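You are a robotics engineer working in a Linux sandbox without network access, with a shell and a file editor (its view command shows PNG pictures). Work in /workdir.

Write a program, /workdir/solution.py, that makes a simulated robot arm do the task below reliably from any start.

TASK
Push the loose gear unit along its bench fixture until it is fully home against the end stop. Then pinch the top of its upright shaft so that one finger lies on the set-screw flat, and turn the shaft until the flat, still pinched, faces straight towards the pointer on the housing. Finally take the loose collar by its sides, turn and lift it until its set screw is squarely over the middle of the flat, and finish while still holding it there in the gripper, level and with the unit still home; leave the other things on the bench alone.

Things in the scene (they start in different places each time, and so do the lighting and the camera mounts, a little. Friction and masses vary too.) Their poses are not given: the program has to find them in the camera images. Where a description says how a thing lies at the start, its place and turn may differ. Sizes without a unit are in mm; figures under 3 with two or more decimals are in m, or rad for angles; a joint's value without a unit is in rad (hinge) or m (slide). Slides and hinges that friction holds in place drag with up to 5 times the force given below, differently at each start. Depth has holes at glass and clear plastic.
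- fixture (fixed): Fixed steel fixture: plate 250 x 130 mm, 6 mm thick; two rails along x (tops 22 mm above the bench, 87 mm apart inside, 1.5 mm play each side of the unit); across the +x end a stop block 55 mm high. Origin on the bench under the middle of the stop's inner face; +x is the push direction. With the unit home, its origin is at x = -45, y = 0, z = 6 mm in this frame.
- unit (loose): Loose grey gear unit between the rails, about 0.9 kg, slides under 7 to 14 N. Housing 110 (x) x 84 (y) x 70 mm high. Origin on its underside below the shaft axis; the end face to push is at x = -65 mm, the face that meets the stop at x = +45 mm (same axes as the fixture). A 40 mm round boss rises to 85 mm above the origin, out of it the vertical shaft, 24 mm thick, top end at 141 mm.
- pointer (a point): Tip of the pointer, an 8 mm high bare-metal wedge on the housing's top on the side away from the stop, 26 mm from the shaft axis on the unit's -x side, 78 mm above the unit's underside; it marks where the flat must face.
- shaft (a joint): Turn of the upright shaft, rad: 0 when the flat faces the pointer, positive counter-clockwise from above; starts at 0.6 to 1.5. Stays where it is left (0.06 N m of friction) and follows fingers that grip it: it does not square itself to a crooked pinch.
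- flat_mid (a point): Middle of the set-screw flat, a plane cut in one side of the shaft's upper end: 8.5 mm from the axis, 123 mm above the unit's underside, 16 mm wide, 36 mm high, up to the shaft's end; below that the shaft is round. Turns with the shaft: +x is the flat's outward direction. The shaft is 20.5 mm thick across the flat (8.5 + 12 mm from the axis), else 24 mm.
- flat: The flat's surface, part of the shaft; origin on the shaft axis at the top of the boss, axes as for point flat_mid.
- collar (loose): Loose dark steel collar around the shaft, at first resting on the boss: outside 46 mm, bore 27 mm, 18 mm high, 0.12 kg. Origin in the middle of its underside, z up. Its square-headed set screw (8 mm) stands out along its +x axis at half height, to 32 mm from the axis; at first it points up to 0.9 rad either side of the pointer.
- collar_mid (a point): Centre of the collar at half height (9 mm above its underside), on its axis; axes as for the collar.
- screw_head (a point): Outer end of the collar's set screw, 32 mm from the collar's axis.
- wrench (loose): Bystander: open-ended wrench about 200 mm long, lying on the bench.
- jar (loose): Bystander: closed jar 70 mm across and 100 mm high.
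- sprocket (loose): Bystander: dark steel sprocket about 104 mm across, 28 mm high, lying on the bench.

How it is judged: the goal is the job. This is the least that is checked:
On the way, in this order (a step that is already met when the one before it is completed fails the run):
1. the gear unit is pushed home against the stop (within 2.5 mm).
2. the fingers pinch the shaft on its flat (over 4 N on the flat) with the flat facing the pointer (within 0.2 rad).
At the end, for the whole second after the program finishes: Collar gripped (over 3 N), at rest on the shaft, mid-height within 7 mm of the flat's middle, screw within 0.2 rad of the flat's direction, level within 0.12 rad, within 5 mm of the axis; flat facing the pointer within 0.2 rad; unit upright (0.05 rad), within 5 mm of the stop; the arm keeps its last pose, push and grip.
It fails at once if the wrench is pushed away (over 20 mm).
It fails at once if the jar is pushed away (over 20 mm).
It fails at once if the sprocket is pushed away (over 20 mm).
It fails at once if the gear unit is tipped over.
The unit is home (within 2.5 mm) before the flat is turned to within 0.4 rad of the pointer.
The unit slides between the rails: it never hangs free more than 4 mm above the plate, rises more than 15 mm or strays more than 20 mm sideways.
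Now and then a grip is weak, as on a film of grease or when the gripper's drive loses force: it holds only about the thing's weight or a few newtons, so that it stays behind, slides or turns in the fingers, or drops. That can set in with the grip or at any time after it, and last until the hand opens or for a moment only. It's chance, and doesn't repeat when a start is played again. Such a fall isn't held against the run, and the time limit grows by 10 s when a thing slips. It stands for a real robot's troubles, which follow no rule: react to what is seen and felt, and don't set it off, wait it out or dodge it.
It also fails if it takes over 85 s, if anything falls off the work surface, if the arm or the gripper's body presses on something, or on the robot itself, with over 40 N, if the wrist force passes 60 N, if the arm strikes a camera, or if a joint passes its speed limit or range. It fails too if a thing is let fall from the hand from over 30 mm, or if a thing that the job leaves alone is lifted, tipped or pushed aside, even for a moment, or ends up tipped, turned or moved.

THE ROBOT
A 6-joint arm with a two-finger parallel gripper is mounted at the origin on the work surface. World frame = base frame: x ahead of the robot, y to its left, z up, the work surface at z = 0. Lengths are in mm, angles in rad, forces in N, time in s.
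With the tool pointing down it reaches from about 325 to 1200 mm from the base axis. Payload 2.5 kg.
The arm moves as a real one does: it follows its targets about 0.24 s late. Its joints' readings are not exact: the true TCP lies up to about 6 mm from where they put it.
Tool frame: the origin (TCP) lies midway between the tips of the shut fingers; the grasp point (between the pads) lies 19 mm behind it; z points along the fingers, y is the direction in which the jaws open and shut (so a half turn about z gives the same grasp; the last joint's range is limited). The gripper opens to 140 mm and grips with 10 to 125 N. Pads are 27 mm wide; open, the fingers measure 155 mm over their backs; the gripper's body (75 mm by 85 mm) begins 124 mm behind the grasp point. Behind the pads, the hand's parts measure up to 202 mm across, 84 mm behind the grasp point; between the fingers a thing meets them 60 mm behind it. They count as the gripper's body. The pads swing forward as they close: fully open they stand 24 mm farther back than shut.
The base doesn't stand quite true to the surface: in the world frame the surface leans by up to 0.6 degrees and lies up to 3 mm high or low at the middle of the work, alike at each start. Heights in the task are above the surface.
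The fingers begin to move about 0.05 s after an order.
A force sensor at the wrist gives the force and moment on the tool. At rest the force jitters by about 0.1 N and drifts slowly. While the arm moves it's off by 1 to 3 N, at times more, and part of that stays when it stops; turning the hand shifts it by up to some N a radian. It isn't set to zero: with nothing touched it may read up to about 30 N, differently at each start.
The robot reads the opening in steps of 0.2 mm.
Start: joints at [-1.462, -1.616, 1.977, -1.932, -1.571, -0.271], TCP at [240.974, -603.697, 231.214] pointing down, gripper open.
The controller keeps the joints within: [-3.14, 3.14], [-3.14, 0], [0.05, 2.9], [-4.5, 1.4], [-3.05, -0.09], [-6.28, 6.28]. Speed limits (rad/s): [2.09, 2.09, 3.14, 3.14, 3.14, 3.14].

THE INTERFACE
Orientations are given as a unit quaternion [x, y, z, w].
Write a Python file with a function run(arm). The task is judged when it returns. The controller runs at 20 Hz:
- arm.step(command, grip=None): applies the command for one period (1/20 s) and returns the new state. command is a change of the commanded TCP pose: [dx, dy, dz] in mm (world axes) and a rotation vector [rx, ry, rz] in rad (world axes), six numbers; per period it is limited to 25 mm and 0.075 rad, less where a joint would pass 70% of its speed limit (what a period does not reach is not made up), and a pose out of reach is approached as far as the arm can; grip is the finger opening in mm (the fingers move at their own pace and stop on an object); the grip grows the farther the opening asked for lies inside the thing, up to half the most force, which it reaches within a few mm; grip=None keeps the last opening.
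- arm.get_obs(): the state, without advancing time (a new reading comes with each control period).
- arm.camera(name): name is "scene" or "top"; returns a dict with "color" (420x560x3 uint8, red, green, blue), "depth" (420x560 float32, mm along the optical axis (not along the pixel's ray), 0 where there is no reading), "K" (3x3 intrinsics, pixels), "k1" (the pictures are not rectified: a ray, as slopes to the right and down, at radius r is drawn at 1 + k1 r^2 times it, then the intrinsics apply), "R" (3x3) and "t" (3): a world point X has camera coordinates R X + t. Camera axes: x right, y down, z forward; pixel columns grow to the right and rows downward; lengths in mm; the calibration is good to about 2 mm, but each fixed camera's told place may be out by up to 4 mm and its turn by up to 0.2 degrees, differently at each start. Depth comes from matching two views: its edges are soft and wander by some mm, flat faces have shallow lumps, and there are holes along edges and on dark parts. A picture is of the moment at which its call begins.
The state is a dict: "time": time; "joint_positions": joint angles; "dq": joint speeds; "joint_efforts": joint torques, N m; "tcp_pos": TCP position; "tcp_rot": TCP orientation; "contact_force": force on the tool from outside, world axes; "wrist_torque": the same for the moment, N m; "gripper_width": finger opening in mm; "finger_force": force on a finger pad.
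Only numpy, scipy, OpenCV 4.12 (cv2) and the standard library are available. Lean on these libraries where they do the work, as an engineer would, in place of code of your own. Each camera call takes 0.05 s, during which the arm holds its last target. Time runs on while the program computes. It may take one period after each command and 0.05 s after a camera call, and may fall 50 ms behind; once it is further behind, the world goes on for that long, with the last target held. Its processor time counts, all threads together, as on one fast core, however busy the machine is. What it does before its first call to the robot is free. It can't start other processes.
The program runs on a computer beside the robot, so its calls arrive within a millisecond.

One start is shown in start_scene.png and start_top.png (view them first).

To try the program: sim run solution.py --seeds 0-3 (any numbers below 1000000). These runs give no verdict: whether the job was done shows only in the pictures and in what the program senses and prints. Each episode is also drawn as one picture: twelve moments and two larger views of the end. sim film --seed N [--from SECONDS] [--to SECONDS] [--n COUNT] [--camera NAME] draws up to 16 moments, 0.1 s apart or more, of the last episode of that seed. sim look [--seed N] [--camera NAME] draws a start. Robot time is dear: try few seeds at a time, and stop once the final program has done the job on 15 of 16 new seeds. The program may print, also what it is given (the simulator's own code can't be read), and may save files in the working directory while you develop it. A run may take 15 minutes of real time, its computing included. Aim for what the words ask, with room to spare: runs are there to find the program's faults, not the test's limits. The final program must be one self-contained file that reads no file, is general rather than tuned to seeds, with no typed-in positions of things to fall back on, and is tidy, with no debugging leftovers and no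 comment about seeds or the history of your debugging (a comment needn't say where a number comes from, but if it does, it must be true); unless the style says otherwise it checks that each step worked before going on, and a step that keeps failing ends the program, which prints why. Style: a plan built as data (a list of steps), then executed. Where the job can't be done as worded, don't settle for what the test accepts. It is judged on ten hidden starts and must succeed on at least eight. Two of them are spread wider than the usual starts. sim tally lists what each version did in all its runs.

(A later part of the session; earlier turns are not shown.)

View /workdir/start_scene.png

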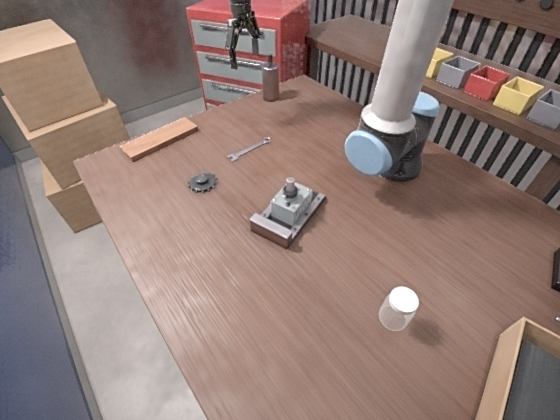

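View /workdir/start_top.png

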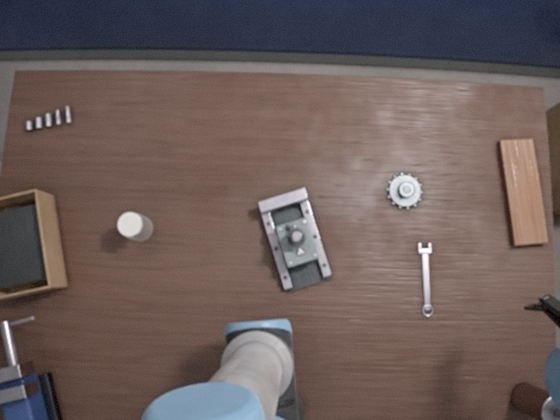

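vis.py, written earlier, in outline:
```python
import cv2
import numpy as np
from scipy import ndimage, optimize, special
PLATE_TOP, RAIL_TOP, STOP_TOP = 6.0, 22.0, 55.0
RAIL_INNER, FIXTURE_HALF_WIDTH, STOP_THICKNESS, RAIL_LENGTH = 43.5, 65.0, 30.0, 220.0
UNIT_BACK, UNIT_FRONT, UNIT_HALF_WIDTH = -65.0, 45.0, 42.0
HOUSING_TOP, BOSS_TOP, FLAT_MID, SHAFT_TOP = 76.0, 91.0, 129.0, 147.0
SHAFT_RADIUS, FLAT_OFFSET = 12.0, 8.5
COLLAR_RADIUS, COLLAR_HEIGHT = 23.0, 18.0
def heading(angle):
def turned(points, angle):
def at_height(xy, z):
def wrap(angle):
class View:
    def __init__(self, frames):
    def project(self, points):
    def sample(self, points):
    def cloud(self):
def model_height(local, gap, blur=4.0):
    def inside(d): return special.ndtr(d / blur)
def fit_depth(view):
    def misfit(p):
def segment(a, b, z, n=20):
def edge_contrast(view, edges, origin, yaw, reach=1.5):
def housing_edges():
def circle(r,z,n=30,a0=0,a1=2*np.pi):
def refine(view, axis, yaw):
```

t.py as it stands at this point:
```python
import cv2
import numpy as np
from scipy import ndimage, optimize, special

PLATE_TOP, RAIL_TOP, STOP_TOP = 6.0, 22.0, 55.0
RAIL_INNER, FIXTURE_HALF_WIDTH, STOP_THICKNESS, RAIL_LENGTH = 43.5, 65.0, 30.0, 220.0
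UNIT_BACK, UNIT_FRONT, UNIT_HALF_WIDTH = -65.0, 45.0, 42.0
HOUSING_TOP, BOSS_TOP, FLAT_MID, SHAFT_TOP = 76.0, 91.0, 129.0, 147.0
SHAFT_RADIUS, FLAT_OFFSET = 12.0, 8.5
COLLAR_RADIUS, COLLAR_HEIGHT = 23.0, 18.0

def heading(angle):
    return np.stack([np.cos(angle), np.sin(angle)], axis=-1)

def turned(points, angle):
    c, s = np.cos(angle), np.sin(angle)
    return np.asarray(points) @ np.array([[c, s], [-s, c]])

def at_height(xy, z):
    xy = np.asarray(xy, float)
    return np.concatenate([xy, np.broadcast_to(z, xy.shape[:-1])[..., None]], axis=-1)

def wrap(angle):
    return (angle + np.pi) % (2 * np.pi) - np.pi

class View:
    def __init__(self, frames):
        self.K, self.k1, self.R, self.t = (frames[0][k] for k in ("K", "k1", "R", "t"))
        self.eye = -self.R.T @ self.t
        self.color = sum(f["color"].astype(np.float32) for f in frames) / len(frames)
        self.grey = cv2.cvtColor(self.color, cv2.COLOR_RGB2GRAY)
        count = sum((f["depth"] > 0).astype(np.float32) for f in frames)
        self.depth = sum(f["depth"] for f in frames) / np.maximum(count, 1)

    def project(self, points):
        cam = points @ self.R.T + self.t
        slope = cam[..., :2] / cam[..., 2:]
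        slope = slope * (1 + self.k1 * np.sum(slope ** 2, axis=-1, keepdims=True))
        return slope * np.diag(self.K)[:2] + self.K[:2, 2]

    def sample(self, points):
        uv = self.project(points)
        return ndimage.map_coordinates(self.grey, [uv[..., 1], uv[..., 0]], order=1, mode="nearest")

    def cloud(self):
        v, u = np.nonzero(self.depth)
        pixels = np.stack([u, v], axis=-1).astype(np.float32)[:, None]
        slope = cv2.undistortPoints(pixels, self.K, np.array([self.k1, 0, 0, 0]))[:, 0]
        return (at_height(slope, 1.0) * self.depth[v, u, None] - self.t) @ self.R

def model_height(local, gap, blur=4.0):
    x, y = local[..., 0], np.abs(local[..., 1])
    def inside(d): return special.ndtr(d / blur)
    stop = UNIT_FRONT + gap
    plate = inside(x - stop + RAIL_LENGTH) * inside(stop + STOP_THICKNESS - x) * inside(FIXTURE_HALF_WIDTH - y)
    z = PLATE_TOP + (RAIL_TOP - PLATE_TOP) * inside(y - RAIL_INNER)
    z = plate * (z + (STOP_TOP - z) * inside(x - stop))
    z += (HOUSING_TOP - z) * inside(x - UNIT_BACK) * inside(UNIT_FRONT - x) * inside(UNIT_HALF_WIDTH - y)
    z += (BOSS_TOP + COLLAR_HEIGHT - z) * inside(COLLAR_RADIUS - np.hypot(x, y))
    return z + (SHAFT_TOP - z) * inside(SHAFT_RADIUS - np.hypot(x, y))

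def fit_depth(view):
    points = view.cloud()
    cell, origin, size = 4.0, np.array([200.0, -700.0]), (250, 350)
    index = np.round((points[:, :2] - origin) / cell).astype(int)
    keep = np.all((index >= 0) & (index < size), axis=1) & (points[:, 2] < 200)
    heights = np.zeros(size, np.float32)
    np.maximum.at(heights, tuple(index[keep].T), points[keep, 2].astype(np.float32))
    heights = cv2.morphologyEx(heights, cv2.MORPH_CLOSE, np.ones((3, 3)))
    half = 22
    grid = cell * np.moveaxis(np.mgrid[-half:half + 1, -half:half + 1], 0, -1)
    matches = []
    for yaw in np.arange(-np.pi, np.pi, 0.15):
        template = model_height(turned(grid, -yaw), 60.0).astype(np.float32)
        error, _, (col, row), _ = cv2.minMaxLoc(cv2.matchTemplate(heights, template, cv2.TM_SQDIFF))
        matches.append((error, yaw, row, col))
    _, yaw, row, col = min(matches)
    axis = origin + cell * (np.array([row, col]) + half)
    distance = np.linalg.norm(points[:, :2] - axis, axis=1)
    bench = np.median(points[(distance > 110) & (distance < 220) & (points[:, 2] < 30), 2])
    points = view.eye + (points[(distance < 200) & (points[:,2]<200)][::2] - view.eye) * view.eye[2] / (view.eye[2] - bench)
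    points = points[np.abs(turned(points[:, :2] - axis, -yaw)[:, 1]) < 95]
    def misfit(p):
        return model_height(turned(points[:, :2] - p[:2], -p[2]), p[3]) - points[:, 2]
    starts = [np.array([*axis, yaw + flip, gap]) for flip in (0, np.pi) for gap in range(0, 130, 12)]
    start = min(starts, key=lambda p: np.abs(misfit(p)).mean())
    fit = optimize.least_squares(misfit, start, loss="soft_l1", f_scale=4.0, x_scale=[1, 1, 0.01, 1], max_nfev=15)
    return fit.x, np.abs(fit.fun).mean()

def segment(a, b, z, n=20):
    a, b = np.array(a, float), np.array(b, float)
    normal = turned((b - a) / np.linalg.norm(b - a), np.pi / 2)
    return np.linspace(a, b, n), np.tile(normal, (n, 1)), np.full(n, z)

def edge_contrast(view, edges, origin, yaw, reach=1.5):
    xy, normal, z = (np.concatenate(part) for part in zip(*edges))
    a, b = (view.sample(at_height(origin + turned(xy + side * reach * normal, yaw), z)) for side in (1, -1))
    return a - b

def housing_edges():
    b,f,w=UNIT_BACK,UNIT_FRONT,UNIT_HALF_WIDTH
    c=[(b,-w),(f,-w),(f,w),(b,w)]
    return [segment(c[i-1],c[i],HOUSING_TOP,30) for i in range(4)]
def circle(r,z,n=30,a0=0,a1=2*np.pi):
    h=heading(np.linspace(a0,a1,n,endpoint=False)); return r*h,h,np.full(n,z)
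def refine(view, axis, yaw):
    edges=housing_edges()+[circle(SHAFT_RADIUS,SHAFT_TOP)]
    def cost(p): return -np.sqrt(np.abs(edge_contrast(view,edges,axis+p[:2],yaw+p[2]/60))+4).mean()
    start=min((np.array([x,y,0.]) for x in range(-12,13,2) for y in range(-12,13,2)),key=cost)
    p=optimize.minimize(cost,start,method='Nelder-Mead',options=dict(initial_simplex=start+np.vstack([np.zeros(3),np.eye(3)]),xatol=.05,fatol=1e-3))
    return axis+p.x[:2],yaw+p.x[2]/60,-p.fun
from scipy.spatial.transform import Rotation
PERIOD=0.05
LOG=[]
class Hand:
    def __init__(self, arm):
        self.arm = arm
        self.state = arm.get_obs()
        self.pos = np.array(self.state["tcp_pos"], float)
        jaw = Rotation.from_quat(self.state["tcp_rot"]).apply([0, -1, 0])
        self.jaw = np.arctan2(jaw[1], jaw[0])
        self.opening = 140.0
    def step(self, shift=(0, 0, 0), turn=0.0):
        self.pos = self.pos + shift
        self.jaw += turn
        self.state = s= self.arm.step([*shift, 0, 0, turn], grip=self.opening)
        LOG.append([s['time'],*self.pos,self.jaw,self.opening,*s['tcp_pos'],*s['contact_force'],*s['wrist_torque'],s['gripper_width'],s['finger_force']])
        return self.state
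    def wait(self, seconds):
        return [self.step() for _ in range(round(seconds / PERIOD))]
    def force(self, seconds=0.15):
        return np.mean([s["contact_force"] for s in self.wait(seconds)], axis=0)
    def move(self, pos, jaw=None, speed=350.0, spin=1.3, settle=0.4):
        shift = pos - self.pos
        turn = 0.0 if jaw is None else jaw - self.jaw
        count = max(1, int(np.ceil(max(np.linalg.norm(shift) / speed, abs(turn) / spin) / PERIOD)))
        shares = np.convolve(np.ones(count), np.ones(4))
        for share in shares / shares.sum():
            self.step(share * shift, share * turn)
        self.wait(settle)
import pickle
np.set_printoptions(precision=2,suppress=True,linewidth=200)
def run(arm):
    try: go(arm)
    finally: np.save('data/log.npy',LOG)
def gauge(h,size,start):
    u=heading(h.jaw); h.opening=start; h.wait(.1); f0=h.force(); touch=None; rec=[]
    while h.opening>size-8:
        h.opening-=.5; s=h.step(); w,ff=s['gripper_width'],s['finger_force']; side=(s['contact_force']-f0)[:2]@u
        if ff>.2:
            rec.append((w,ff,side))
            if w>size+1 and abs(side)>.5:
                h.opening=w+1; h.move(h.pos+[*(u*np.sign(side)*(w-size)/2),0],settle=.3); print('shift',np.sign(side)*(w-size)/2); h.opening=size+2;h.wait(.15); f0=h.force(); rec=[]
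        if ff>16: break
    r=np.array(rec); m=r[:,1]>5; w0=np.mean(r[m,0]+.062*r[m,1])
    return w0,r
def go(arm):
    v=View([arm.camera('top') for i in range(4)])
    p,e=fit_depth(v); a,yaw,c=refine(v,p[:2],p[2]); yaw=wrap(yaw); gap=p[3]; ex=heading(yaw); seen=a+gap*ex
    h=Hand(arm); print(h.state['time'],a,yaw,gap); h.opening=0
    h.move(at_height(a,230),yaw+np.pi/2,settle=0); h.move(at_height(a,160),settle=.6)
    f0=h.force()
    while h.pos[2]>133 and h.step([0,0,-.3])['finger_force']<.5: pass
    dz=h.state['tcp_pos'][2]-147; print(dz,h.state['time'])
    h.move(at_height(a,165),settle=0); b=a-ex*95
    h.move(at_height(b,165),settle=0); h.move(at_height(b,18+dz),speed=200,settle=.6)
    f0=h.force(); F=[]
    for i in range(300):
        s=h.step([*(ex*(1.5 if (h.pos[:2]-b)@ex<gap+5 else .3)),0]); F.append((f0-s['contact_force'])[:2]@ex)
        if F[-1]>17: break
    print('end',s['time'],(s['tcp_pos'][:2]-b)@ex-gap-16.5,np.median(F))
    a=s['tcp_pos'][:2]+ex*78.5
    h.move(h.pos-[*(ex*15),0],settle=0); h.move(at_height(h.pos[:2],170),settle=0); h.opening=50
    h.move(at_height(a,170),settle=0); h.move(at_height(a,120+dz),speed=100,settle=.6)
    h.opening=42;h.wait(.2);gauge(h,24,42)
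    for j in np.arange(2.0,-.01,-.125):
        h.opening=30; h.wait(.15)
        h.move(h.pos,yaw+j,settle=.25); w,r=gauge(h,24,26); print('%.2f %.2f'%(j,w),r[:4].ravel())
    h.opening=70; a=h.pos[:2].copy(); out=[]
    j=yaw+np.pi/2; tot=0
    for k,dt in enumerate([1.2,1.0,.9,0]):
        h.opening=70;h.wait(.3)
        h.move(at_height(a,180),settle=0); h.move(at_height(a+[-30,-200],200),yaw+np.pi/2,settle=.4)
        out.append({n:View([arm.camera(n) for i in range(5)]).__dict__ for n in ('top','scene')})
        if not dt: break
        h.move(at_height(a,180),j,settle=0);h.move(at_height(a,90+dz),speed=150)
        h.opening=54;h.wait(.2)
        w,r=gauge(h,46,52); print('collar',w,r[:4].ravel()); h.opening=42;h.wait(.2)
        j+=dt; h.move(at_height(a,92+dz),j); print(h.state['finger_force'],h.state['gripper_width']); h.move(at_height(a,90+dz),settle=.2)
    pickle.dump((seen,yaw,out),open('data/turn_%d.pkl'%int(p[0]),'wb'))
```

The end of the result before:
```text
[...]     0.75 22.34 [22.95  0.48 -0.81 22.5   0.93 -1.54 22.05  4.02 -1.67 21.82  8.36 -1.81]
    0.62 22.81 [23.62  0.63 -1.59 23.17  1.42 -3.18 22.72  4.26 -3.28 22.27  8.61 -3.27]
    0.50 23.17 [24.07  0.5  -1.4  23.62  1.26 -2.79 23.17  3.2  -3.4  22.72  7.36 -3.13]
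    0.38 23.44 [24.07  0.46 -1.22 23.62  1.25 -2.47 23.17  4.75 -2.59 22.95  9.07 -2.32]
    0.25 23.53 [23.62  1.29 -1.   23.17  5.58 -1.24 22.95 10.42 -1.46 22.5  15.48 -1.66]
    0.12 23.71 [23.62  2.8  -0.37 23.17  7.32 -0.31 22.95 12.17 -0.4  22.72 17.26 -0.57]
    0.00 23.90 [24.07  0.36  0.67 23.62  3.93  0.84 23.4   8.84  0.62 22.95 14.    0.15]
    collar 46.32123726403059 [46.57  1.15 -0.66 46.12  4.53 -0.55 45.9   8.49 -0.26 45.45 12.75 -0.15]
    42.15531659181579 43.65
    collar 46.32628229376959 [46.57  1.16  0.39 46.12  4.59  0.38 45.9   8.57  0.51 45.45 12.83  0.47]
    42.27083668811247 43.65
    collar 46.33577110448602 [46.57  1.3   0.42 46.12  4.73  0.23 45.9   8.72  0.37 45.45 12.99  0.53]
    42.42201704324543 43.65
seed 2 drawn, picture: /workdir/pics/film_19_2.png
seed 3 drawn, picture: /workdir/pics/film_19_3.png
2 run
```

```bash
cd /workdir; cat > v2.py <<'E'
from vis import *
import pickle,glob
rows=[]
for f in sorted(glob.glob('data/turn_*.pkl')):
    seen,yaw,out=pickle.load(open(f,'rb'))
    for n in('top','scene'):
        row=[];ims=[]
        for o in out:
            v=View.__new__(View); v.__dict__=o[n]
            a,y,c=refine(v,seen,yaw); print(n,a-seen,y-yaw)
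            if not ims: a0,y0=a,y
            g=np.moveaxis(np.mgrid[60:-60:-.5,60:-60:-.5],0,-1)
            uv=v.project(at_height(a0+turned(g,y0),102.)).astype(np.float32)
            im=cv2.remap(v.color,uv[...,0],uv[...,1],cv2.INTER_CUBIC); ims.append(im)
        ims+=[128+2*(i-ims[0]) for i in ims[1:]]
        for im in ims:
            im=im.clip(0,255).astype(np.uint8)[...,::-1].copy()
            for k in np.arange(0,6.28,np.pi/12): cv2.circle(im,(int(120+72*np.cos(k)),int(120+72*np.sin(k))),1,(0,0,255))
            row.append(im)
        rows.append(np.hstack(row))
cv2.imwrite('a.png',np.vstack(rows))
E
python3 v2.py
```

View /workdir/a.png

```text
top [-1.667795   -0.57148987] -0.004391672163626736
top [-1.69495108 -0.39526827] -0.00215107607702969
top [-1.69424735 -0.429497  ] -0.001621656323069487
top [-1.74963732 -0.41678249] -0.0018577529855630104
scene [-5.563086    0.14377827] 0.012164289937092843
scene [-5.54847002 -0.24574663] 0.009819630384333755
scene [-5.59150288 -0.185199  ] 0.011345290347358483
scene [-5.55348029 -0.24093243] 0.009561222190568153
top [-2.23864192 -0.73484116] -0.009361149288690071
top [-2.12553737 -0.71048407] -0.006004372416221752
top [-2.10194866 -0.71185419] -0.006633933857681476
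top [-2.03569356 -0.96252922] -0.01220448625507406
scene [-1.24485899  1.17439145] 0.009879499476330586
scene [-1.34717652  1.27289164] 0.0013244834229779318
scene [-1.28992447  1.20009613] 0.001384158368678362
scene [-1.31295133  1.18991079] 0.010802695734010395
```

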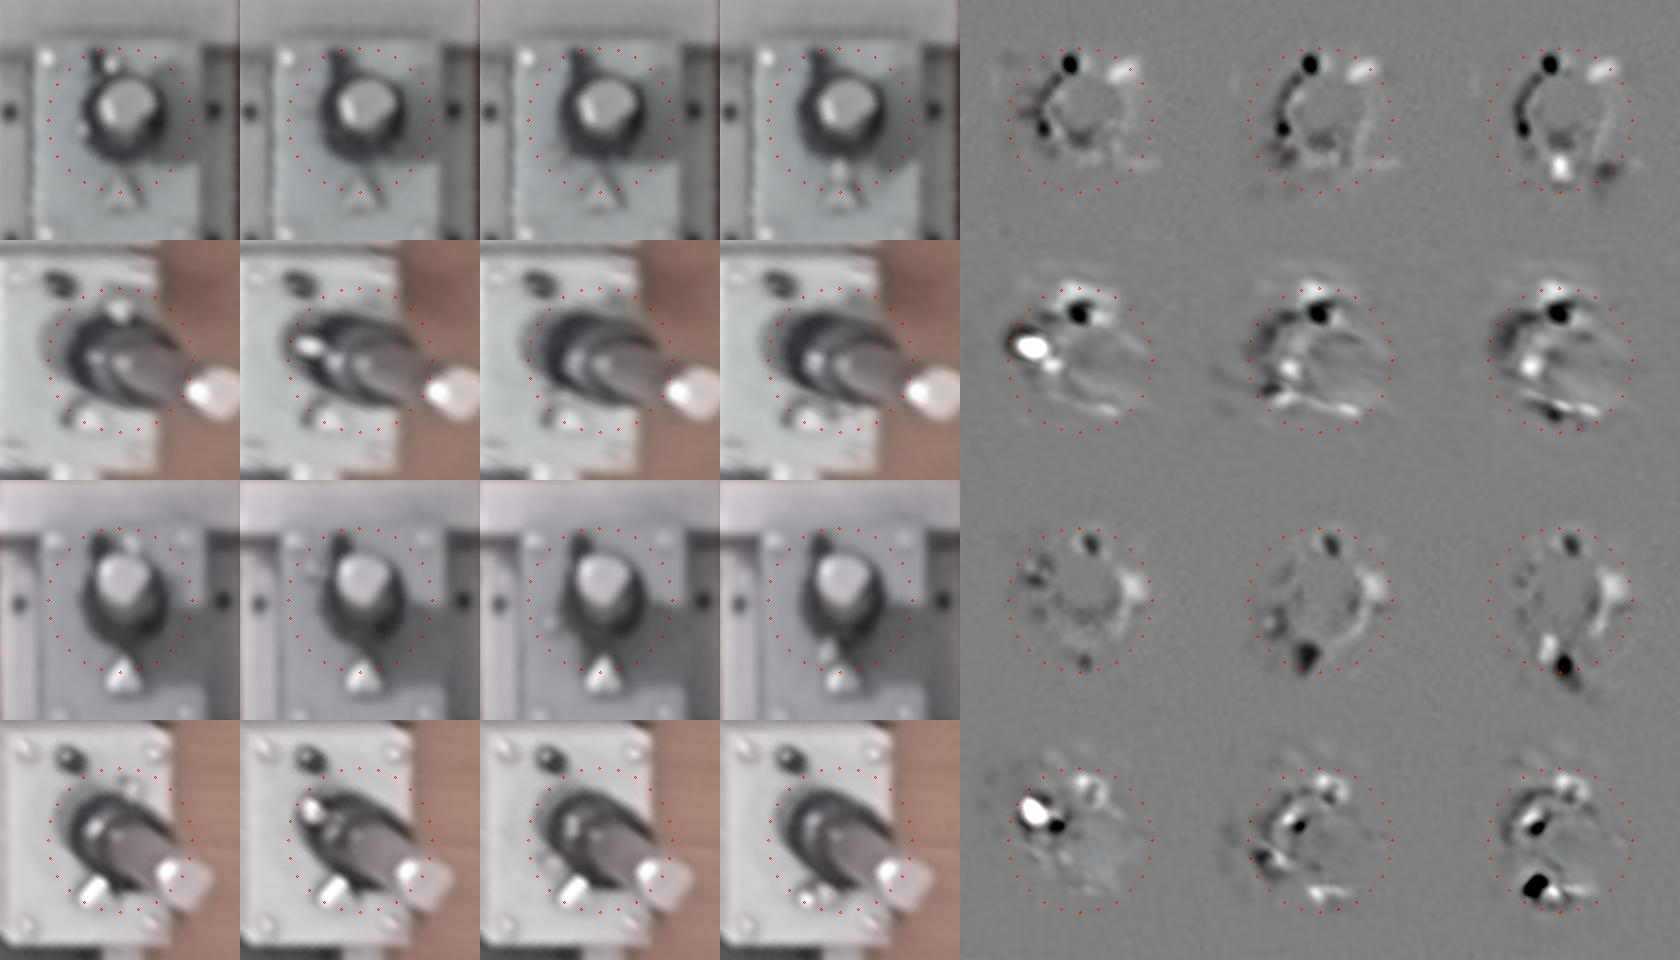

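```bash
cd /workdir; cat > solution.py <<'E'
"""Push a gear unit home, turn its shaft's flat to the pointer, hold the collar's screw over the flat.

The cameras find the unit; touch then ties it to the arm's own coordinates. The flat is found from
the width of light pinches, the set screw by watching it pass the scene camera as the collar turns.
Units are mm, rad, N and s. Heights are above the bench.
"""
from collections import Counter, namedtuple

import cv2
import numpy as np
from scipy import ndimage, optimize, special
from scipy.spatial.transform import Rotation

# Fixture, unit and collar.
PLATE_TOP, RAIL_TOP, STOP_TOP = 6.0, 22.0, 55.0
RAIL_INNER, FIXTURE_HALF_WIDTH, RAIL_LENGTH, STOP_THICKNESS = 43.5, 65.0, 220.0, 30.0
UNIT_BACK, UNIT_FRONT, UNIT_HALF_WIDTH = -65.0, 45.0, 42.0
HOUSING_TOP, BOSS_TOP, FLAT_MID, SHAFT_TOP = 76.0, 91.0, 129.0, 147.0
SHAFT_RADIUS, COLLAR_RADIUS, COLLAR_HEIGHT, SCREW_HEAD_RADIUS = 12.0, 23.0, 18.0, 29.0
COLLAR_LIFT = FLAT_MID - BOSS_TOP - COLLAR_HEIGHT / 2

# Robot.
PERIOD = 0.05
PAD_HALF_WIDTH = 13.5
PAD_GIVE = 0.062  # loss of opening per newton of grip
TOUCH_FORCE, FIRM_GRIP, COLLISION_FORCE = 0.3, 20.0, 30.0
# Measured width of a pinch on the shaft against the angle between the finger and the flat.
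PINCH_SKEW = (0.0, 0.07, 0.19, 0.32, 0.44, 0.56, 0.69, 0.81, 0.94, 1.07)
PINCH_WIDTH = (20.45, 20.9, 21.7, 22.34, 22.82, 23.17, 23.44, 23.53, 23.71, 23.9)

# Heights of the fingertips.
TRAVEL_HEIGHT = SHAFT_TOP + 70
CLEAR_HEIGHT = SHAFT_TOP + 25
PUSH_HEIGHT = PLATE_TOP + 12
PINCH_HEIGHT = SHAFT_TOP - 27
COLLAR_GRIP_HEIGHT = BOSS_TOP - 2

MAX_TRIES = 4


class StepFailed(Exception):
    """A step's check did not pass."""


# ---------------------------------------------------------------- geometry

def heading(angle):
    return np.stack([np.cos(angle), np.sin(angle)], axis=-1)


def angle_of(vector):
    return np.arctan2(vector[1], vector[0])


def wrap(angle):
    return (angle + np.pi) % (2 * np.pi) - np.pi


def turned(xy, angle):
    c, s = np.cos(angle), np.sin(angle)
    return xy @ np.array([[c, s], [-s, c]])


def at_height(xy, z):
    return np.stack(np.broadcast_arrays(xy[..., 0], xy[..., 1], z), axis=-1)


def pinch_width(skew):
    return np.interp(np.abs(skew), PINCH_SKEW, PINCH_WIDTH)


# ------------------------------------------------------------------ vision

class View:
    """The mean of some frames from one camera."""

    def __init__(self, frames):
        self.K, self.k1, self.R, self.t = (frames[0][key] for key in ("K", "k1", "R", "t"))
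        self.eye = -self.R.T @ self.t
        self.grey = np.mean([cv2.cvtColor(f["color"], cv2.COLOR_RGB2GRAY) for f in frames], axis=0)
        self.depths = [f["depth"] for f in frames]

    def bearing_from(self, xy):
        return angle_of(self.eye[:2] - xy)

    def brightness(self, points):
        """Grey level of the picture where the world points are drawn."""
        cam = points @ self.R.T + self.t
        slope = cam[..., :2] / cam[..., 2:]
        slope = slope * (1 + self.k1 * np.sum(slope ** 2, axis=-1, keepdims=True))
        pixel = slope * np.diag(self.K)[:2] + self.K[:2, 2]
        return ndimage.map_coordinates(self.grey, [pixel[..., 1], pixel[..., 0]], order=1, mode="nearest")

    def cloud(self):
        """World points of all pixels with a depth reading."""
        depth = np.sum(self.depths, axis=0) / np.maximum(np.count_nonzero(self.depths, axis=0), 1)
        rows, cols = np.nonzero(depth)
        pixels = np.stack([cols, rows], axis=-1).astype(np.float32)[:, None]
        slope = cv2.undistortPoints(pixels, self.K, np.array([self.k1, 0, 0, 0]))[:, 0]
        return (at_height(slope, 1.0) * depth[rows, cols, None] - self.t) @ self.R


def model_height(xy, gap):
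    """Blurred height map in the unit's frame, with the unit `gap` short of the stop."""
    def inside(distance):
        return special.ndtr(distance / 4.0)

    x, y = xy[..., 0], np.abs(xy[..., 1])
    stop = UNIT_FRONT + gap
    z = PLATE_TOP + (RAIL_TOP - PLATE_TOP) * inside(y - RAIL_INNER)
    z += (STOP_TOP - z) * inside(x - stop)
    z *= inside(x - stop + RAIL_LENGTH) * inside(stop + STOP_THICKNESS - x) * inside(FIXTURE_HALF_WIDTH - y)
    z += (HOUSING_TOP - z) * inside(x - UNIT_BACK) * inside(UNIT_FRONT - x) * inside(UNIT_HALF_WIDTH - y)
    z += (BOSS_TOP + COLLAR_HEIGHT - z) * inside(COLLAR_RADIUS - np.hypot(x, y))
    return z + (SHAFT_TOP - z) * inside(SHAFT_RADIUS - np.hypot(x, y))


def search_bench(points):
    """Rough shaft axis and yaw: the best match of the height model in front of the robot."""
    cell, corner, size, half = 4.0, np.array([200.0, -700.0]), (250, 350), 22
    index = np.round((points[:, :2] - corner) / cell).astype(int)
    keep = np.all((index >= 0) & (index < size), axis=1)
    heights = np.zeros(size, np.float32)
    np.maximum.at(heights, tuple(index[keep].T), points[keep, 2].astype(np.float32))
    heights = cv2.morphologyEx(heights, cv2.MORPH_CLOSE, np.ones((3, 3)))
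    grid = cell * np.moveaxis(np.mgrid[-half:half + 1, -half:half + 1], 0, -1)
    matches = []
    for yaw in np.arange(-np.pi, np.pi, 0.15):
        template = model_height(turned(grid, -yaw), gap=60.0).astype(np.float32)
        error, _, (col, row), _ = cv2.minMaxLoc(cv2.matchTemplate(heights, template, cv2.TM_SQDIFF))
        matches.append((error, yaw, row, col))
    _, yaw, row, col = min(matches)
    return corner + cell * (np.array([row, col]) + half), yaw


def fit_depth(view):
    """Shaft axis, yaw, gap to the stop and mean height error of the model fitted to the depth."""
    points = view.cloud()
    points = points[points[:, 2] < SHAFT_TOP + 50]
    axis, yaw = search_bench(points)
    distance = np.linalg.norm(points[:, :2] - axis, axis=1)
    bench = np.median(points[(distance > 110) & (distance < 220), 2])
    # Scaling the rays to put the bench at zero takes out the depth's local bias.
    points = view.eye + (points[distance < 200][::2] - view.eye) * view.eye[2] / (view.eye[2] - bench)
    points = points[np.abs(turned(points[:, :2] - axis, -yaw)[:, 1]) < FIXTURE_HALF_WIDTH + 30]

    def misfit(p):
        return model_height(turned(points[:, :2] - p[:2], -p[2]), p[3]) - points[:, 2]

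    starts = [np.array([*axis, yaw + flip, gap]) for flip in (0, np.pi) for gap in range(0, 130, 12)]
    start = min(starts, key=lambda p: np.abs(misfit(p)).mean())
    fit = optimize.least_squares(misfit, start, loss="soft_l1", f_scale=4.0, x_scale=[1, 1, 0.01, 1], max_nfev=15)
    return fit.x[:2], wrap(fit.x[2]), fit.x[3], np.abs(fit.fun).mean()


def unit_outline():
    """Points and outward normals round the housing's top and the shaft's end, in the unit's frame."""
    corners = np.array([(UNIT_FRONT, -UNIT_HALF_WIDTH), (UNIT_FRONT, UNIT_HALF_WIDTH),
                        (UNIT_BACK, UNIT_HALF_WIDTH), (UNIT_BACK, -UNIT_HALF_WIDTH)])
    count = 30
    ring = heading(np.linspace(0, 2 * np.pi, count, endpoint=False))
    xy = np.vstack([np.linspace(corners[i], corners[(i + 1) % 4], count) for i in range(4)] + [SHAFT_RADIUS * ring])
    normals = np.vstack([heading(np.repeat(np.arange(4) * np.pi / 2, count)), ring])
    return xy, np.repeat([HOUSING_TOP, SHAFT_TOP], [4 * count, count]), normals


def fit_outline(view, axis, yaw, search=12):
    """Shaft axis and yaw that lay the unit's outline on this picture's edges."""
    xy, z, normals = unit_outline()
    sides = np.stack([xy + 1.5 * normals, xy - 1.5 * normals])

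    def cost(p):
        outer, inner = view.brightness(at_height(p[:2] + turned(sides, p[2]), z))
        return -np.sqrt(np.abs(outer - inner) + 4).mean()

    shifts = range(-search, search + 1, 2)
    start = min((np.array([axis[0] + dx, axis[1] + dy, yaw]) for dx in shifts for dy in shifts), key=cost)
    simplex = np.vstack([start, start + np.diag([1.0, 1.0, 0.015])])
    fit = optimize.minimize(cost, start, method="Nelder-Mead",
                            options={"initial_simplex": simplex, "xatol": 0.02, "fatol": 1e-4})
    return fit.x[:2], fit.x[2]


#VISION2


# ------------------------------------------------------------------- robot

class Robot:
    """The arm with its tool pointing down. `jaw` is the heading of the line the fingers close along."""

    def __init__(self, arm):
        self.arm = arm
        self.state = arm.get_obs()
        self.target = np.array(self.state["tcp_pos"], float)
        self.jaw = self.measured_jaw
        self.opening = self.width
        self.bench_level = 0.0  # the arm's z reading with the fingertips at bench height

    @property
    def measured_jaw(self):
        return angle_of(Rotation.from_quat(self.state["tcp_rot"]).apply([0, -1, 0]))

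    @property
    def position(self):
        return np.array(self.state["tcp_pos"])

    @property
    def force(self):
        return np.array(self.state["contact_force"])

    @property
    def width(self):
        return self.state["gripper_width"]

    @property
    def pad_force(self):
        return self.state["finger_force"]

    @property
    def held_width(self):
        """Size of the thing between the pads, allowing for their give."""
        return self.width + PAD_GIVE * self.pad_force

    def look(self, camera, frames=4):
        return View([self.arm.camera(camera) for _ in range(frames)])

    def step(self, shift=(0.0, 0.0, 0.0), turn=0.0):
        self.target = self.target + shift
        self.jaw += turn
        self.state = self.arm.step([*shift, 0.0, 0.0, turn], grip=self.opening)

    def wait(self, seconds):
        for _ in range(round(seconds / PERIOD)):
            self.step()

    def resting_force(self):
        readings = []
        for _ in range(3):
            self.step()
            readings.append(self.force)
        return np.mean(readings, axis=0)

    def set_fingers(self, opening):
        """Order an opening and wait until the fingers stand still."""
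        self.opening = opening
        self.wait(0.1)
        for _ in range(40):
            before = self.width
            self.step()
            if abs(self.width - before) < 0.3:
                return

    def move(self, xy=None, height=None, jaw=None, speed=300.0, spin=1.3, settle=0.4):
        """Move in a straight line with eased ends; what is not given stays as it is."""
        goal = np.array([*(self.target[:2] if xy is None else xy),
                         self.target[2] if height is None else height + self.bench_level])
        shift, turn = goal - self.target, 0.0 if jaw is None else jaw - self.jaw
        periods = int(max(np.linalg.norm(shift) / speed, abs(turn) / spin) / PERIOD) + 1
        shares = np.convolve(np.ones(periods) / periods, np.ones(4) / 4)
        start_force = self.force
        for share in np.pad(shares, (0, round(settle / PERIOD))):
            self.step(share * shift, share * turn)
            if np.linalg.norm(self.force - start_force) > COLLISION_FORCE:
                self.back_off(shift / max(np.linalg.norm(shift), 1.0))
                raise StepFailed("the hand met something on its way")

    def back_off(self, direction):
        """Take the load off a contact made while moving along `direction`."""
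        shift = self.position - 2.0 * direction - self.target
        periods = int(np.linalg.norm(shift) / 20.0) + 1
        for _ in range(periods):
            self.step(shift / periods)
        self.wait(0.15)

    def creep(self, direction, distance, touched, speed=5.0):
        """Advance slowly until `touched()`, then back off. Returns the place of contact, or None."""
        for _ in range(int(distance / (speed * PERIOD))):
            self.step(direction * speed * PERIOD)
            if touched():
                contact = self.position
                self.back_off(direction)
                return contact
        return None


# --------------------------------------------------------------------- job

DOWN = np.array([0.0, 0.0, -1.0])


class Job:
    """The steps of the job and what they have learnt. Each raises StepFailed if its check fails."""

    def __init__(self, arm):
        self.robot = Robot(arm)
        self.axis = None       # the shaft's axis in the arm's coordinates
        self.yaw = None        # heading of the push direction
        self.gap = None        # distance from the unit to the stop
        self.seen_home = None  # the shaft's axis in the scene camera straight after the push
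        self.seen_axis = None  # the same at the latest look
        self.flat = 1.0        # best guess of the flat's turn from the pointer
        self.screw = None      # turn of the set screw from the jaw line

    # The unit.

    def find_unit(self):
        view = self.robot.look("top")
        axis, yaw, self.gap, error = fit_depth(view)
        if error > 8.0:
            raise StepFailed(f"nothing on the bench fits the unit (height error {error:.0f} mm)")
        self.axis, outline_yaw = fit_outline(view, axis, yaw)
        self.yaw = np.mean([yaw, outline_yaw, fit_outline(self.robot.look("scene"), axis, yaw)[1]])

    def touch_shaft_end(self):
        robot = self.robot
        robot.opening = 0.0
        robot.move(self.axis, TRAVEL_HEIGHT, self.yaw + np.pi / 2, speed=350.0, settle=0)
        robot.move(height=SHAFT_TOP + 15, settle=0.5)
        contact = robot.creep(DOWN, 30.0, lambda: robot.pad_force > TOUCH_FORCE, speed=6.0)
        if contact is None:
            raise StepFailed("the shaft's end is not where it was seen")
        robot.bench_level = contact[2] - SHAFT_TOP

    def push_home(self):
        robot, forward = self.robot, heading(self.yaw)
        along = at_height(forward, 0.0)
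        standoff, run_up, slow_zone = PAD_HALF_WIDTH - UNIT_BACK, 18.0, 9.0
        robot.move(height=CLEAR_HEIGHT, settle=0.1)
        robot.move(self.axis - (standoff + run_up) * forward, jaw=self.yaw + np.pi / 2, settle=0)
        robot.set_fingers(0.0)
        robot.move(height=PUSH_HEIGHT, speed=180.0, settle=0.5)
        rest = robot.resting_force()

        def resistance():
            return (rest - robot.force) @ along

        start = robot.creep(along, 2 * run_up, lambda: robot.pad_force > TOUCH_FORCE or resistance() > 5.0,
                            speed=15.0 if self.gap > slow_zone else 6.0)
        if start is None:
            raise StepFailed("the fingers did not meet the unit")
        drag = [0.0]
        while (robot.target - start) @ along < self.gap - slow_zone and drag[-1] < 22.0:
            robot.step(along * 20.0 * PERIOD)
            drag.append(resistance())
        seated = max(np.median(drag) + 7.0, 12.0)
        end = robot.creep(along, 2 * slow_zone + 4, lambda: resistance() > seated, speed=4.0)
        reached = robot.position if end is None else end
        self.axis = reached[:2] + standoff * forward
        self.gap -= (reached - start) @ along
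        robot.move(reached[:2] - 12.0 * forward, settle=0)
        robot.move(height=TRAVEL_HEIGHT, settle=0)
        if end is None or self.gap > 7.0:
            raise StepFailed(f"the stop was not felt where it was seen ({self.gap:.0f} mm to go)")
        self.gap = 0.0
        self.seen_home = self.view_unit()

    def view_unit(self):
        """Raise the hand out of the way and find the shaft's axis in the scene camera."""
        self.robot.move(self.axis, TRAVEL_HEIGHT, settle=0.3)
        return fit_outline(self.robot.look("scene"), self.axis, self.yaw, search=16)[0]

    def confirm_home(self):
        self.robot.set_fingers(40.0)
        self.seen_axis = self.view_unit()
        self.gap = (self.seen_home - self.seen_axis) @ heading(self.yaw)
        if self.gap > 2.0:
            raise StepFailed(f"the unit has come {self.gap:.1f} mm off the stop")

    # The shaft.

    def pinch_centre(self, angle, width):
        """Middle of a pinch of this width with one finger `angle` round from the pointer."""
        return self.axis + (SHAFT_RADIUS - width / 2) * heading(self.yaw + angle)

    def gauge_shaft(self, angle, clearance=4.0):
        """Width of a light pinch at `angle`. The finger that touches first corrects the axis."""
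        robot, across = self.robot, heading(self.yaw + angle)
        expected = pinch_width(angle - self.flat)
        for _ in range(MAX_TRIES):
            robot.opening = 2 * SHAFT_RADIUS + clearance + 4
            robot.move(self.pinch_centre(angle, expected), PINCH_HEIGHT, self.yaw + angle, speed=150.0, settle=0.25)
            robot.opening = expected + clearance
            rest = robot.resting_force()
            while robot.pad_force < TOUCH_FORCE:
                self.close_a_little()
            first_touch = robot.held_width
            self.close_a_little()
            side = np.clip((robot.force - rest)[:2] @ across / 0.6, -1, 1)
            if first_touch < max(expected + 1.5, 2 * SHAFT_RADIUS + 0.5):
                break
            self.axis = self.axis + side * (first_touch - expected) / 2 * across
            clearance = 4.0
        else:
            raise StepFailed("the fingers could not be centred on the shaft")
        while robot.pad_force < 5.0 and robot.opening > robot.width - 2.0:
            self.close_a_little()
        widths = [robot.held_width]
        self.close_a_little()
        width = np.mean([*widths, robot.held_width])
        self.axis = self.axis + (side * max(first_touch - width, 0.0) / 2 + (width - expected) / 2) * across
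        robot.set_fingers(2 * SHAFT_RADIUS + 6)
        return width

    def close_a_little(self):
        if self.robot.opening < SHAFT_RADIUS:
            raise StepFailed("the shaft is not between the fingers")
        self.robot.opening -= 0.5
        self.robot.step()

    def measure_flat(self, pinches):
        """Add to the (angle, width) pinches until there is one close by on either side of the flat."""
        candidates = np.arange(-0.6, 2.2, 0.005)
        for _ in range(7):
            skews = np.array([])
            if pinches:
                angles, widths = np.transpose(pinches)
                misfit = np.sum((pinch_width(candidates[:, None] - angles) - widths) ** 2, axis=1)
                self.flat = candidates[np.argmin(misfit + 0.02 * (candidates - self.flat) ** 2)]
                skews = angles - self.flat
            missing = [skew for skew in (-0.22, 0.22) if not np.any(np.abs(skews - skew) < 0.16)]
            if not missing:
                return
            angle = self.flat + missing[0]
            pinches.append((angle, self.gauge_shaft(angle)))
        raise StepFailed("the pinches do not agree on where the flat is")

    def find_flat(self):
        self.robot.opening = 60.0
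        self.robot.move(self.axis, CLEAR_HEIGHT, self.yaw + np.pi / 2, settle=0)
        self.robot.set_fingers(60.0)
        self.measure_flat([(np.pi / 2, self.gauge_shaft(np.pi / 2, clearance=26.0))])

    def turn_flat(self):
        robot, thickness = self.robot, pinch_width(0.0)
        robot.move(self.pinch_centre(self.flat, thickness), jaw=self.yaw + self.flat)
        robot.set_fingers(thickness + 2)
        robot.set_fingers(thickness - 5)
        if abs(robot.held_width - thickness) < 1.0:
            for angle in np.linspace(self.flat, 0.0, int(abs(self.flat) / 0.04) + 2)[1:]:
                shift = self.pinch_centre(angle, thickness) - robot.target[:2]
                robot.step(at_height(shift, 0.0), self.yaw + angle - robot.jaw)
            robot.wait(0.6)
            self.flat = 0.0
        grip = robot.pad_force
        robot.set_fingers(2 * SHAFT_RADIUS + 6)
        self.measure_flat([])
        if abs(self.flat) > 0.06:
            raise StepFailed(f"the flat is {self.flat:.2f} rad from the pointer")
        if grip < FIRM_GRIP:
            raise StepFailed(f"the pinch on the flat was weak ({grip:.0f} N)")

    def centre_on_shaft(self):
        width = self.gauge_shaft(-np.pi / 2)
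        if abs(width - 2 * SHAFT_RADIUS) > 1.0:
            raise StepFailed(f"the shaft measures {width:.1f} mm across its round sides")

#COLLAR
E
cat > vision2.py <<'E'
E
cat > collar0.py <<'E'

import pickle
np.set_printoptions(precision=2,suppress=True,linewidth=200)
def run(arm):
    job=Job(arm); r=job.robot; LOG=[]
    st=r.step
    def step(*a,**k):
        st(*a,**k); s=r.state; LOG.append([s['time'],*r.target,r.jaw,r.opening,*s['tcp_pos'],*s['contact_force'],*s['wrist_torque'],s['gripper_width'],s['finger_force']])
    r.step=step
    g=job.gauge_shaft
    def gs(a,**k):
        a0=job.axis; w=g(a,**k); print('   gauge %.2f %.2f'%(a,w),turned(job.axis-a0,-job.yaw)); return w
    job.gauge_shaft=gs
    for f in (job.find_unit,job.touch_shaft_end,job.push_home,job.find_flat,job.turn_flat,job.centre_on_shaft,job.confirm_home):
        try: f()
        except StepFailed as e: print('FAIL',e)
        print(f.__name__,round(r.state['time'],1),job.axis,np.array([job.yaw,job.gap,job.flat,r.bench_level]))
    r.opening=70; r.move(job.axis,COLLAR_GRIP_HEIGHT,speed=150); r.set_fingers(48); r.set_fingers(40); print(r.held_width,r.pad_force)
    r.move(height=COLLAR_GRIP_HEIGHT+COLLAR_LIFT,speed=40); v=r.look('scene'); cam=v.bearing_from(job.seen_axis)
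    r.move(jaw=cam-1.4-np.pi/2); sw=[]
    for i in range(41):
        r.step(turn=.07); v=r.look('scene',1); v.depths=None; v.grey=v.grey.astype(np.uint8); sw.append((r.measured_jaw,v.__dict__))
    r.move(jaw=job.yaw+np.pi/2); fin=[]
    for dz in (0,5,10):
        r.move(height=COLLAR_GRIP_HEIGHT+COLLAR_LIFT,speed=40);fin.append((r.measured_jaw,r.look('scene').__dict__)); print(dz,r.width,r.pad_force)
        r.move(height=COLLAR_GRIP_HEIGHT+dz+.3,speed=40); r.set_fingers(50); r.move(height=COLLAR_GRIP_HEIGHT+dz+5); r.set_fingers(40)
    n=int(job.axis[0]*10); print(n); np.save('data/log%d.npy'%n,LOG)
    pickle.dump((job.seen_axis,job.yaw,sw,fin),open('data/sw_%d.pkl'%n,'wb'))
E
sed 's/^        if end is None or self.gap > 7.0:/        print("gap left",self.gap,np.median(drag))\n&/' solution.py | cat - collar0.py > t.py; sim run t.py --seeds 6-8
```

```text
seed 6: ran (54.86 s, 0.16 s of it while the program computed)
  peaks (forces smoothed over 0.04 s; joint_speed as a share of its limit): {'wrist_N': 22.67, 'joint_speed': 0.4}
  printed:
    find_unit 0.0 [486.47 -47.37] [-0.08 33.58  1.    0.  ]
    touch_shaft_end 5.3 [486.47 -47.37] [-0.08 33.58  1.    6.  ]
    gap left -1.7346280023587255 2.592790611965884
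    push_home 16.2 [525.66 -50.36] [-0.08  0.    1.    6.  ]
       gauge 1.57 21.81 [-0.   -1.96]
       gauge 1.14 21.84 [0.1  0.21]
    find_flat 23.5 [525.61 -52.11] [-0.08  0.    1.36  6.  ]
       gauge -0.22 21.84 [-0.23  0.05]
       gauge 0.22 21.83 [0.02 0.  ]
    turn_flat 30.3 [525.41 -52.04] [-0.08  0.    0.    6.  ]
       gauge -1.57 23.99 [-0.   -0.04]
    centre_on_shaft 33.0 [525.41 -52.08] [-0.08  0.    0.    6.  ]
    confirm_home 34.0 [525.41 -52.08] [-0.08 -0.01  0.    6.  ]
    46.325075635742884 61.291542511982016
    0 42.525 61.89622621808667
    5 42.075 59.40222660047084
    10 41.85 53.314519499544986
    5254
seed 7: ran (57.1 s, 0.15 s of it while the program computed)
  peaks (forces smoothed over 0.04 s; joint_speed as a share of its limit): {'wrist_N': 22.08, 'joint_speed': 0.41}
  printed:
    find_unit 0.0 [584.78 126.74] [-0.19 66.29  1.    0.  ]
    touch_shaft_end 6.0 [584.78 126.74] [-0.19 66.29  1.    4.75]
    gap left 3.367226844833162 1.747917980009033
    push_home 17.4 [651.38 114.26] [-0.19  0.    1.    4.75]
       gauge 1.57 23.46 [0.   0.94]
       gauge 0.64 21.74 [-0. -0.]
       gauge 1.06 21.84 [0.01 0.02]
    find_flat 26.5 [651.57 115.2 ] [-0.19  0.    0.84  4.75]
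       gauge -0.22 21.87 [-0.53  0.12]
       gauge 0.23 21.77 [0.22 0.05]
    turn_flat 32.7 [651.3  115.43] [-0.19  0.    0.02  4.75]
       gauge -1.57 23.87 [-0.    0.03]
    centre_on_shaft 35.4 [651.31 115.46] [-0.19  0.    0.02  4.75]
    confirm_home 36.4 [651.31 115.46] [-0.19  0.39  0.02  4.75]
    46.57979847481475 61.770943142173564
    0 42.74999999999999 61.72428742622287
    5 42.3 61.24006143425504
    10 42.075 54.731329278019984
    6513
seed 8: ran (57.24 s, 0.14 s of it while the program computed)
  peaks (forces smoothed over 0.04 s; joint_speed as a share of its limit): {'wrist_N': 19.1, 'joint_speed': 0.4}
  printed:
    find_unit 0.0 [581.04  93.78] [ 0.21 38.47  1.    0.  ]
    touch_shaft_end 5.9 [581.04  93.78] [ 0.21 38.47  1.    4.92]
    gap left -1.4508731430624877 1.5672243232048046
    push_home 17.1 [624.67 103.47] [0.21 0.   1.   4.92]
       gauge 1.57 23.47 [0.   1.97]
       gauge 0.62 21.72 [0.19 0.14]
       gauge 1.04 21.84 [-0.12 -0.2 ]
    find_flat 26.0 [624.35 105.34] [0.21 0.   0.82 4.92]
       gauge -0.22 21.85 [-0.34  0.08]
       gauge 0.22 21.77 [0.02 0.  ]
    turn_flat 32.1 [624.02 105.36] [0.21 0.   0.01 4.92]
       gauge -1.57 23.87 [-0.    0.03]
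    centre_on_shaft 34.8 [624.01 105.39] [0.21 0.   0.01 4.92]
    confirm_home 35.8 [624.01 105.39] [0.21 0.85 0.01 4.92]
    46.09496129301376 61.209053113125265
    0 42.3 61.238696593791246
    5 42.075 56.85429805627791
    10 41.85 51.23391585835634
    6240
seed 6 drawn, picture: /workdir/pics/film_22_6.png
seed 7 drawn, picture: /workdir/pics/film_22_7.png
seed 8 drawn, picture: /workdir/pics/film_22_8.png
3 run
```

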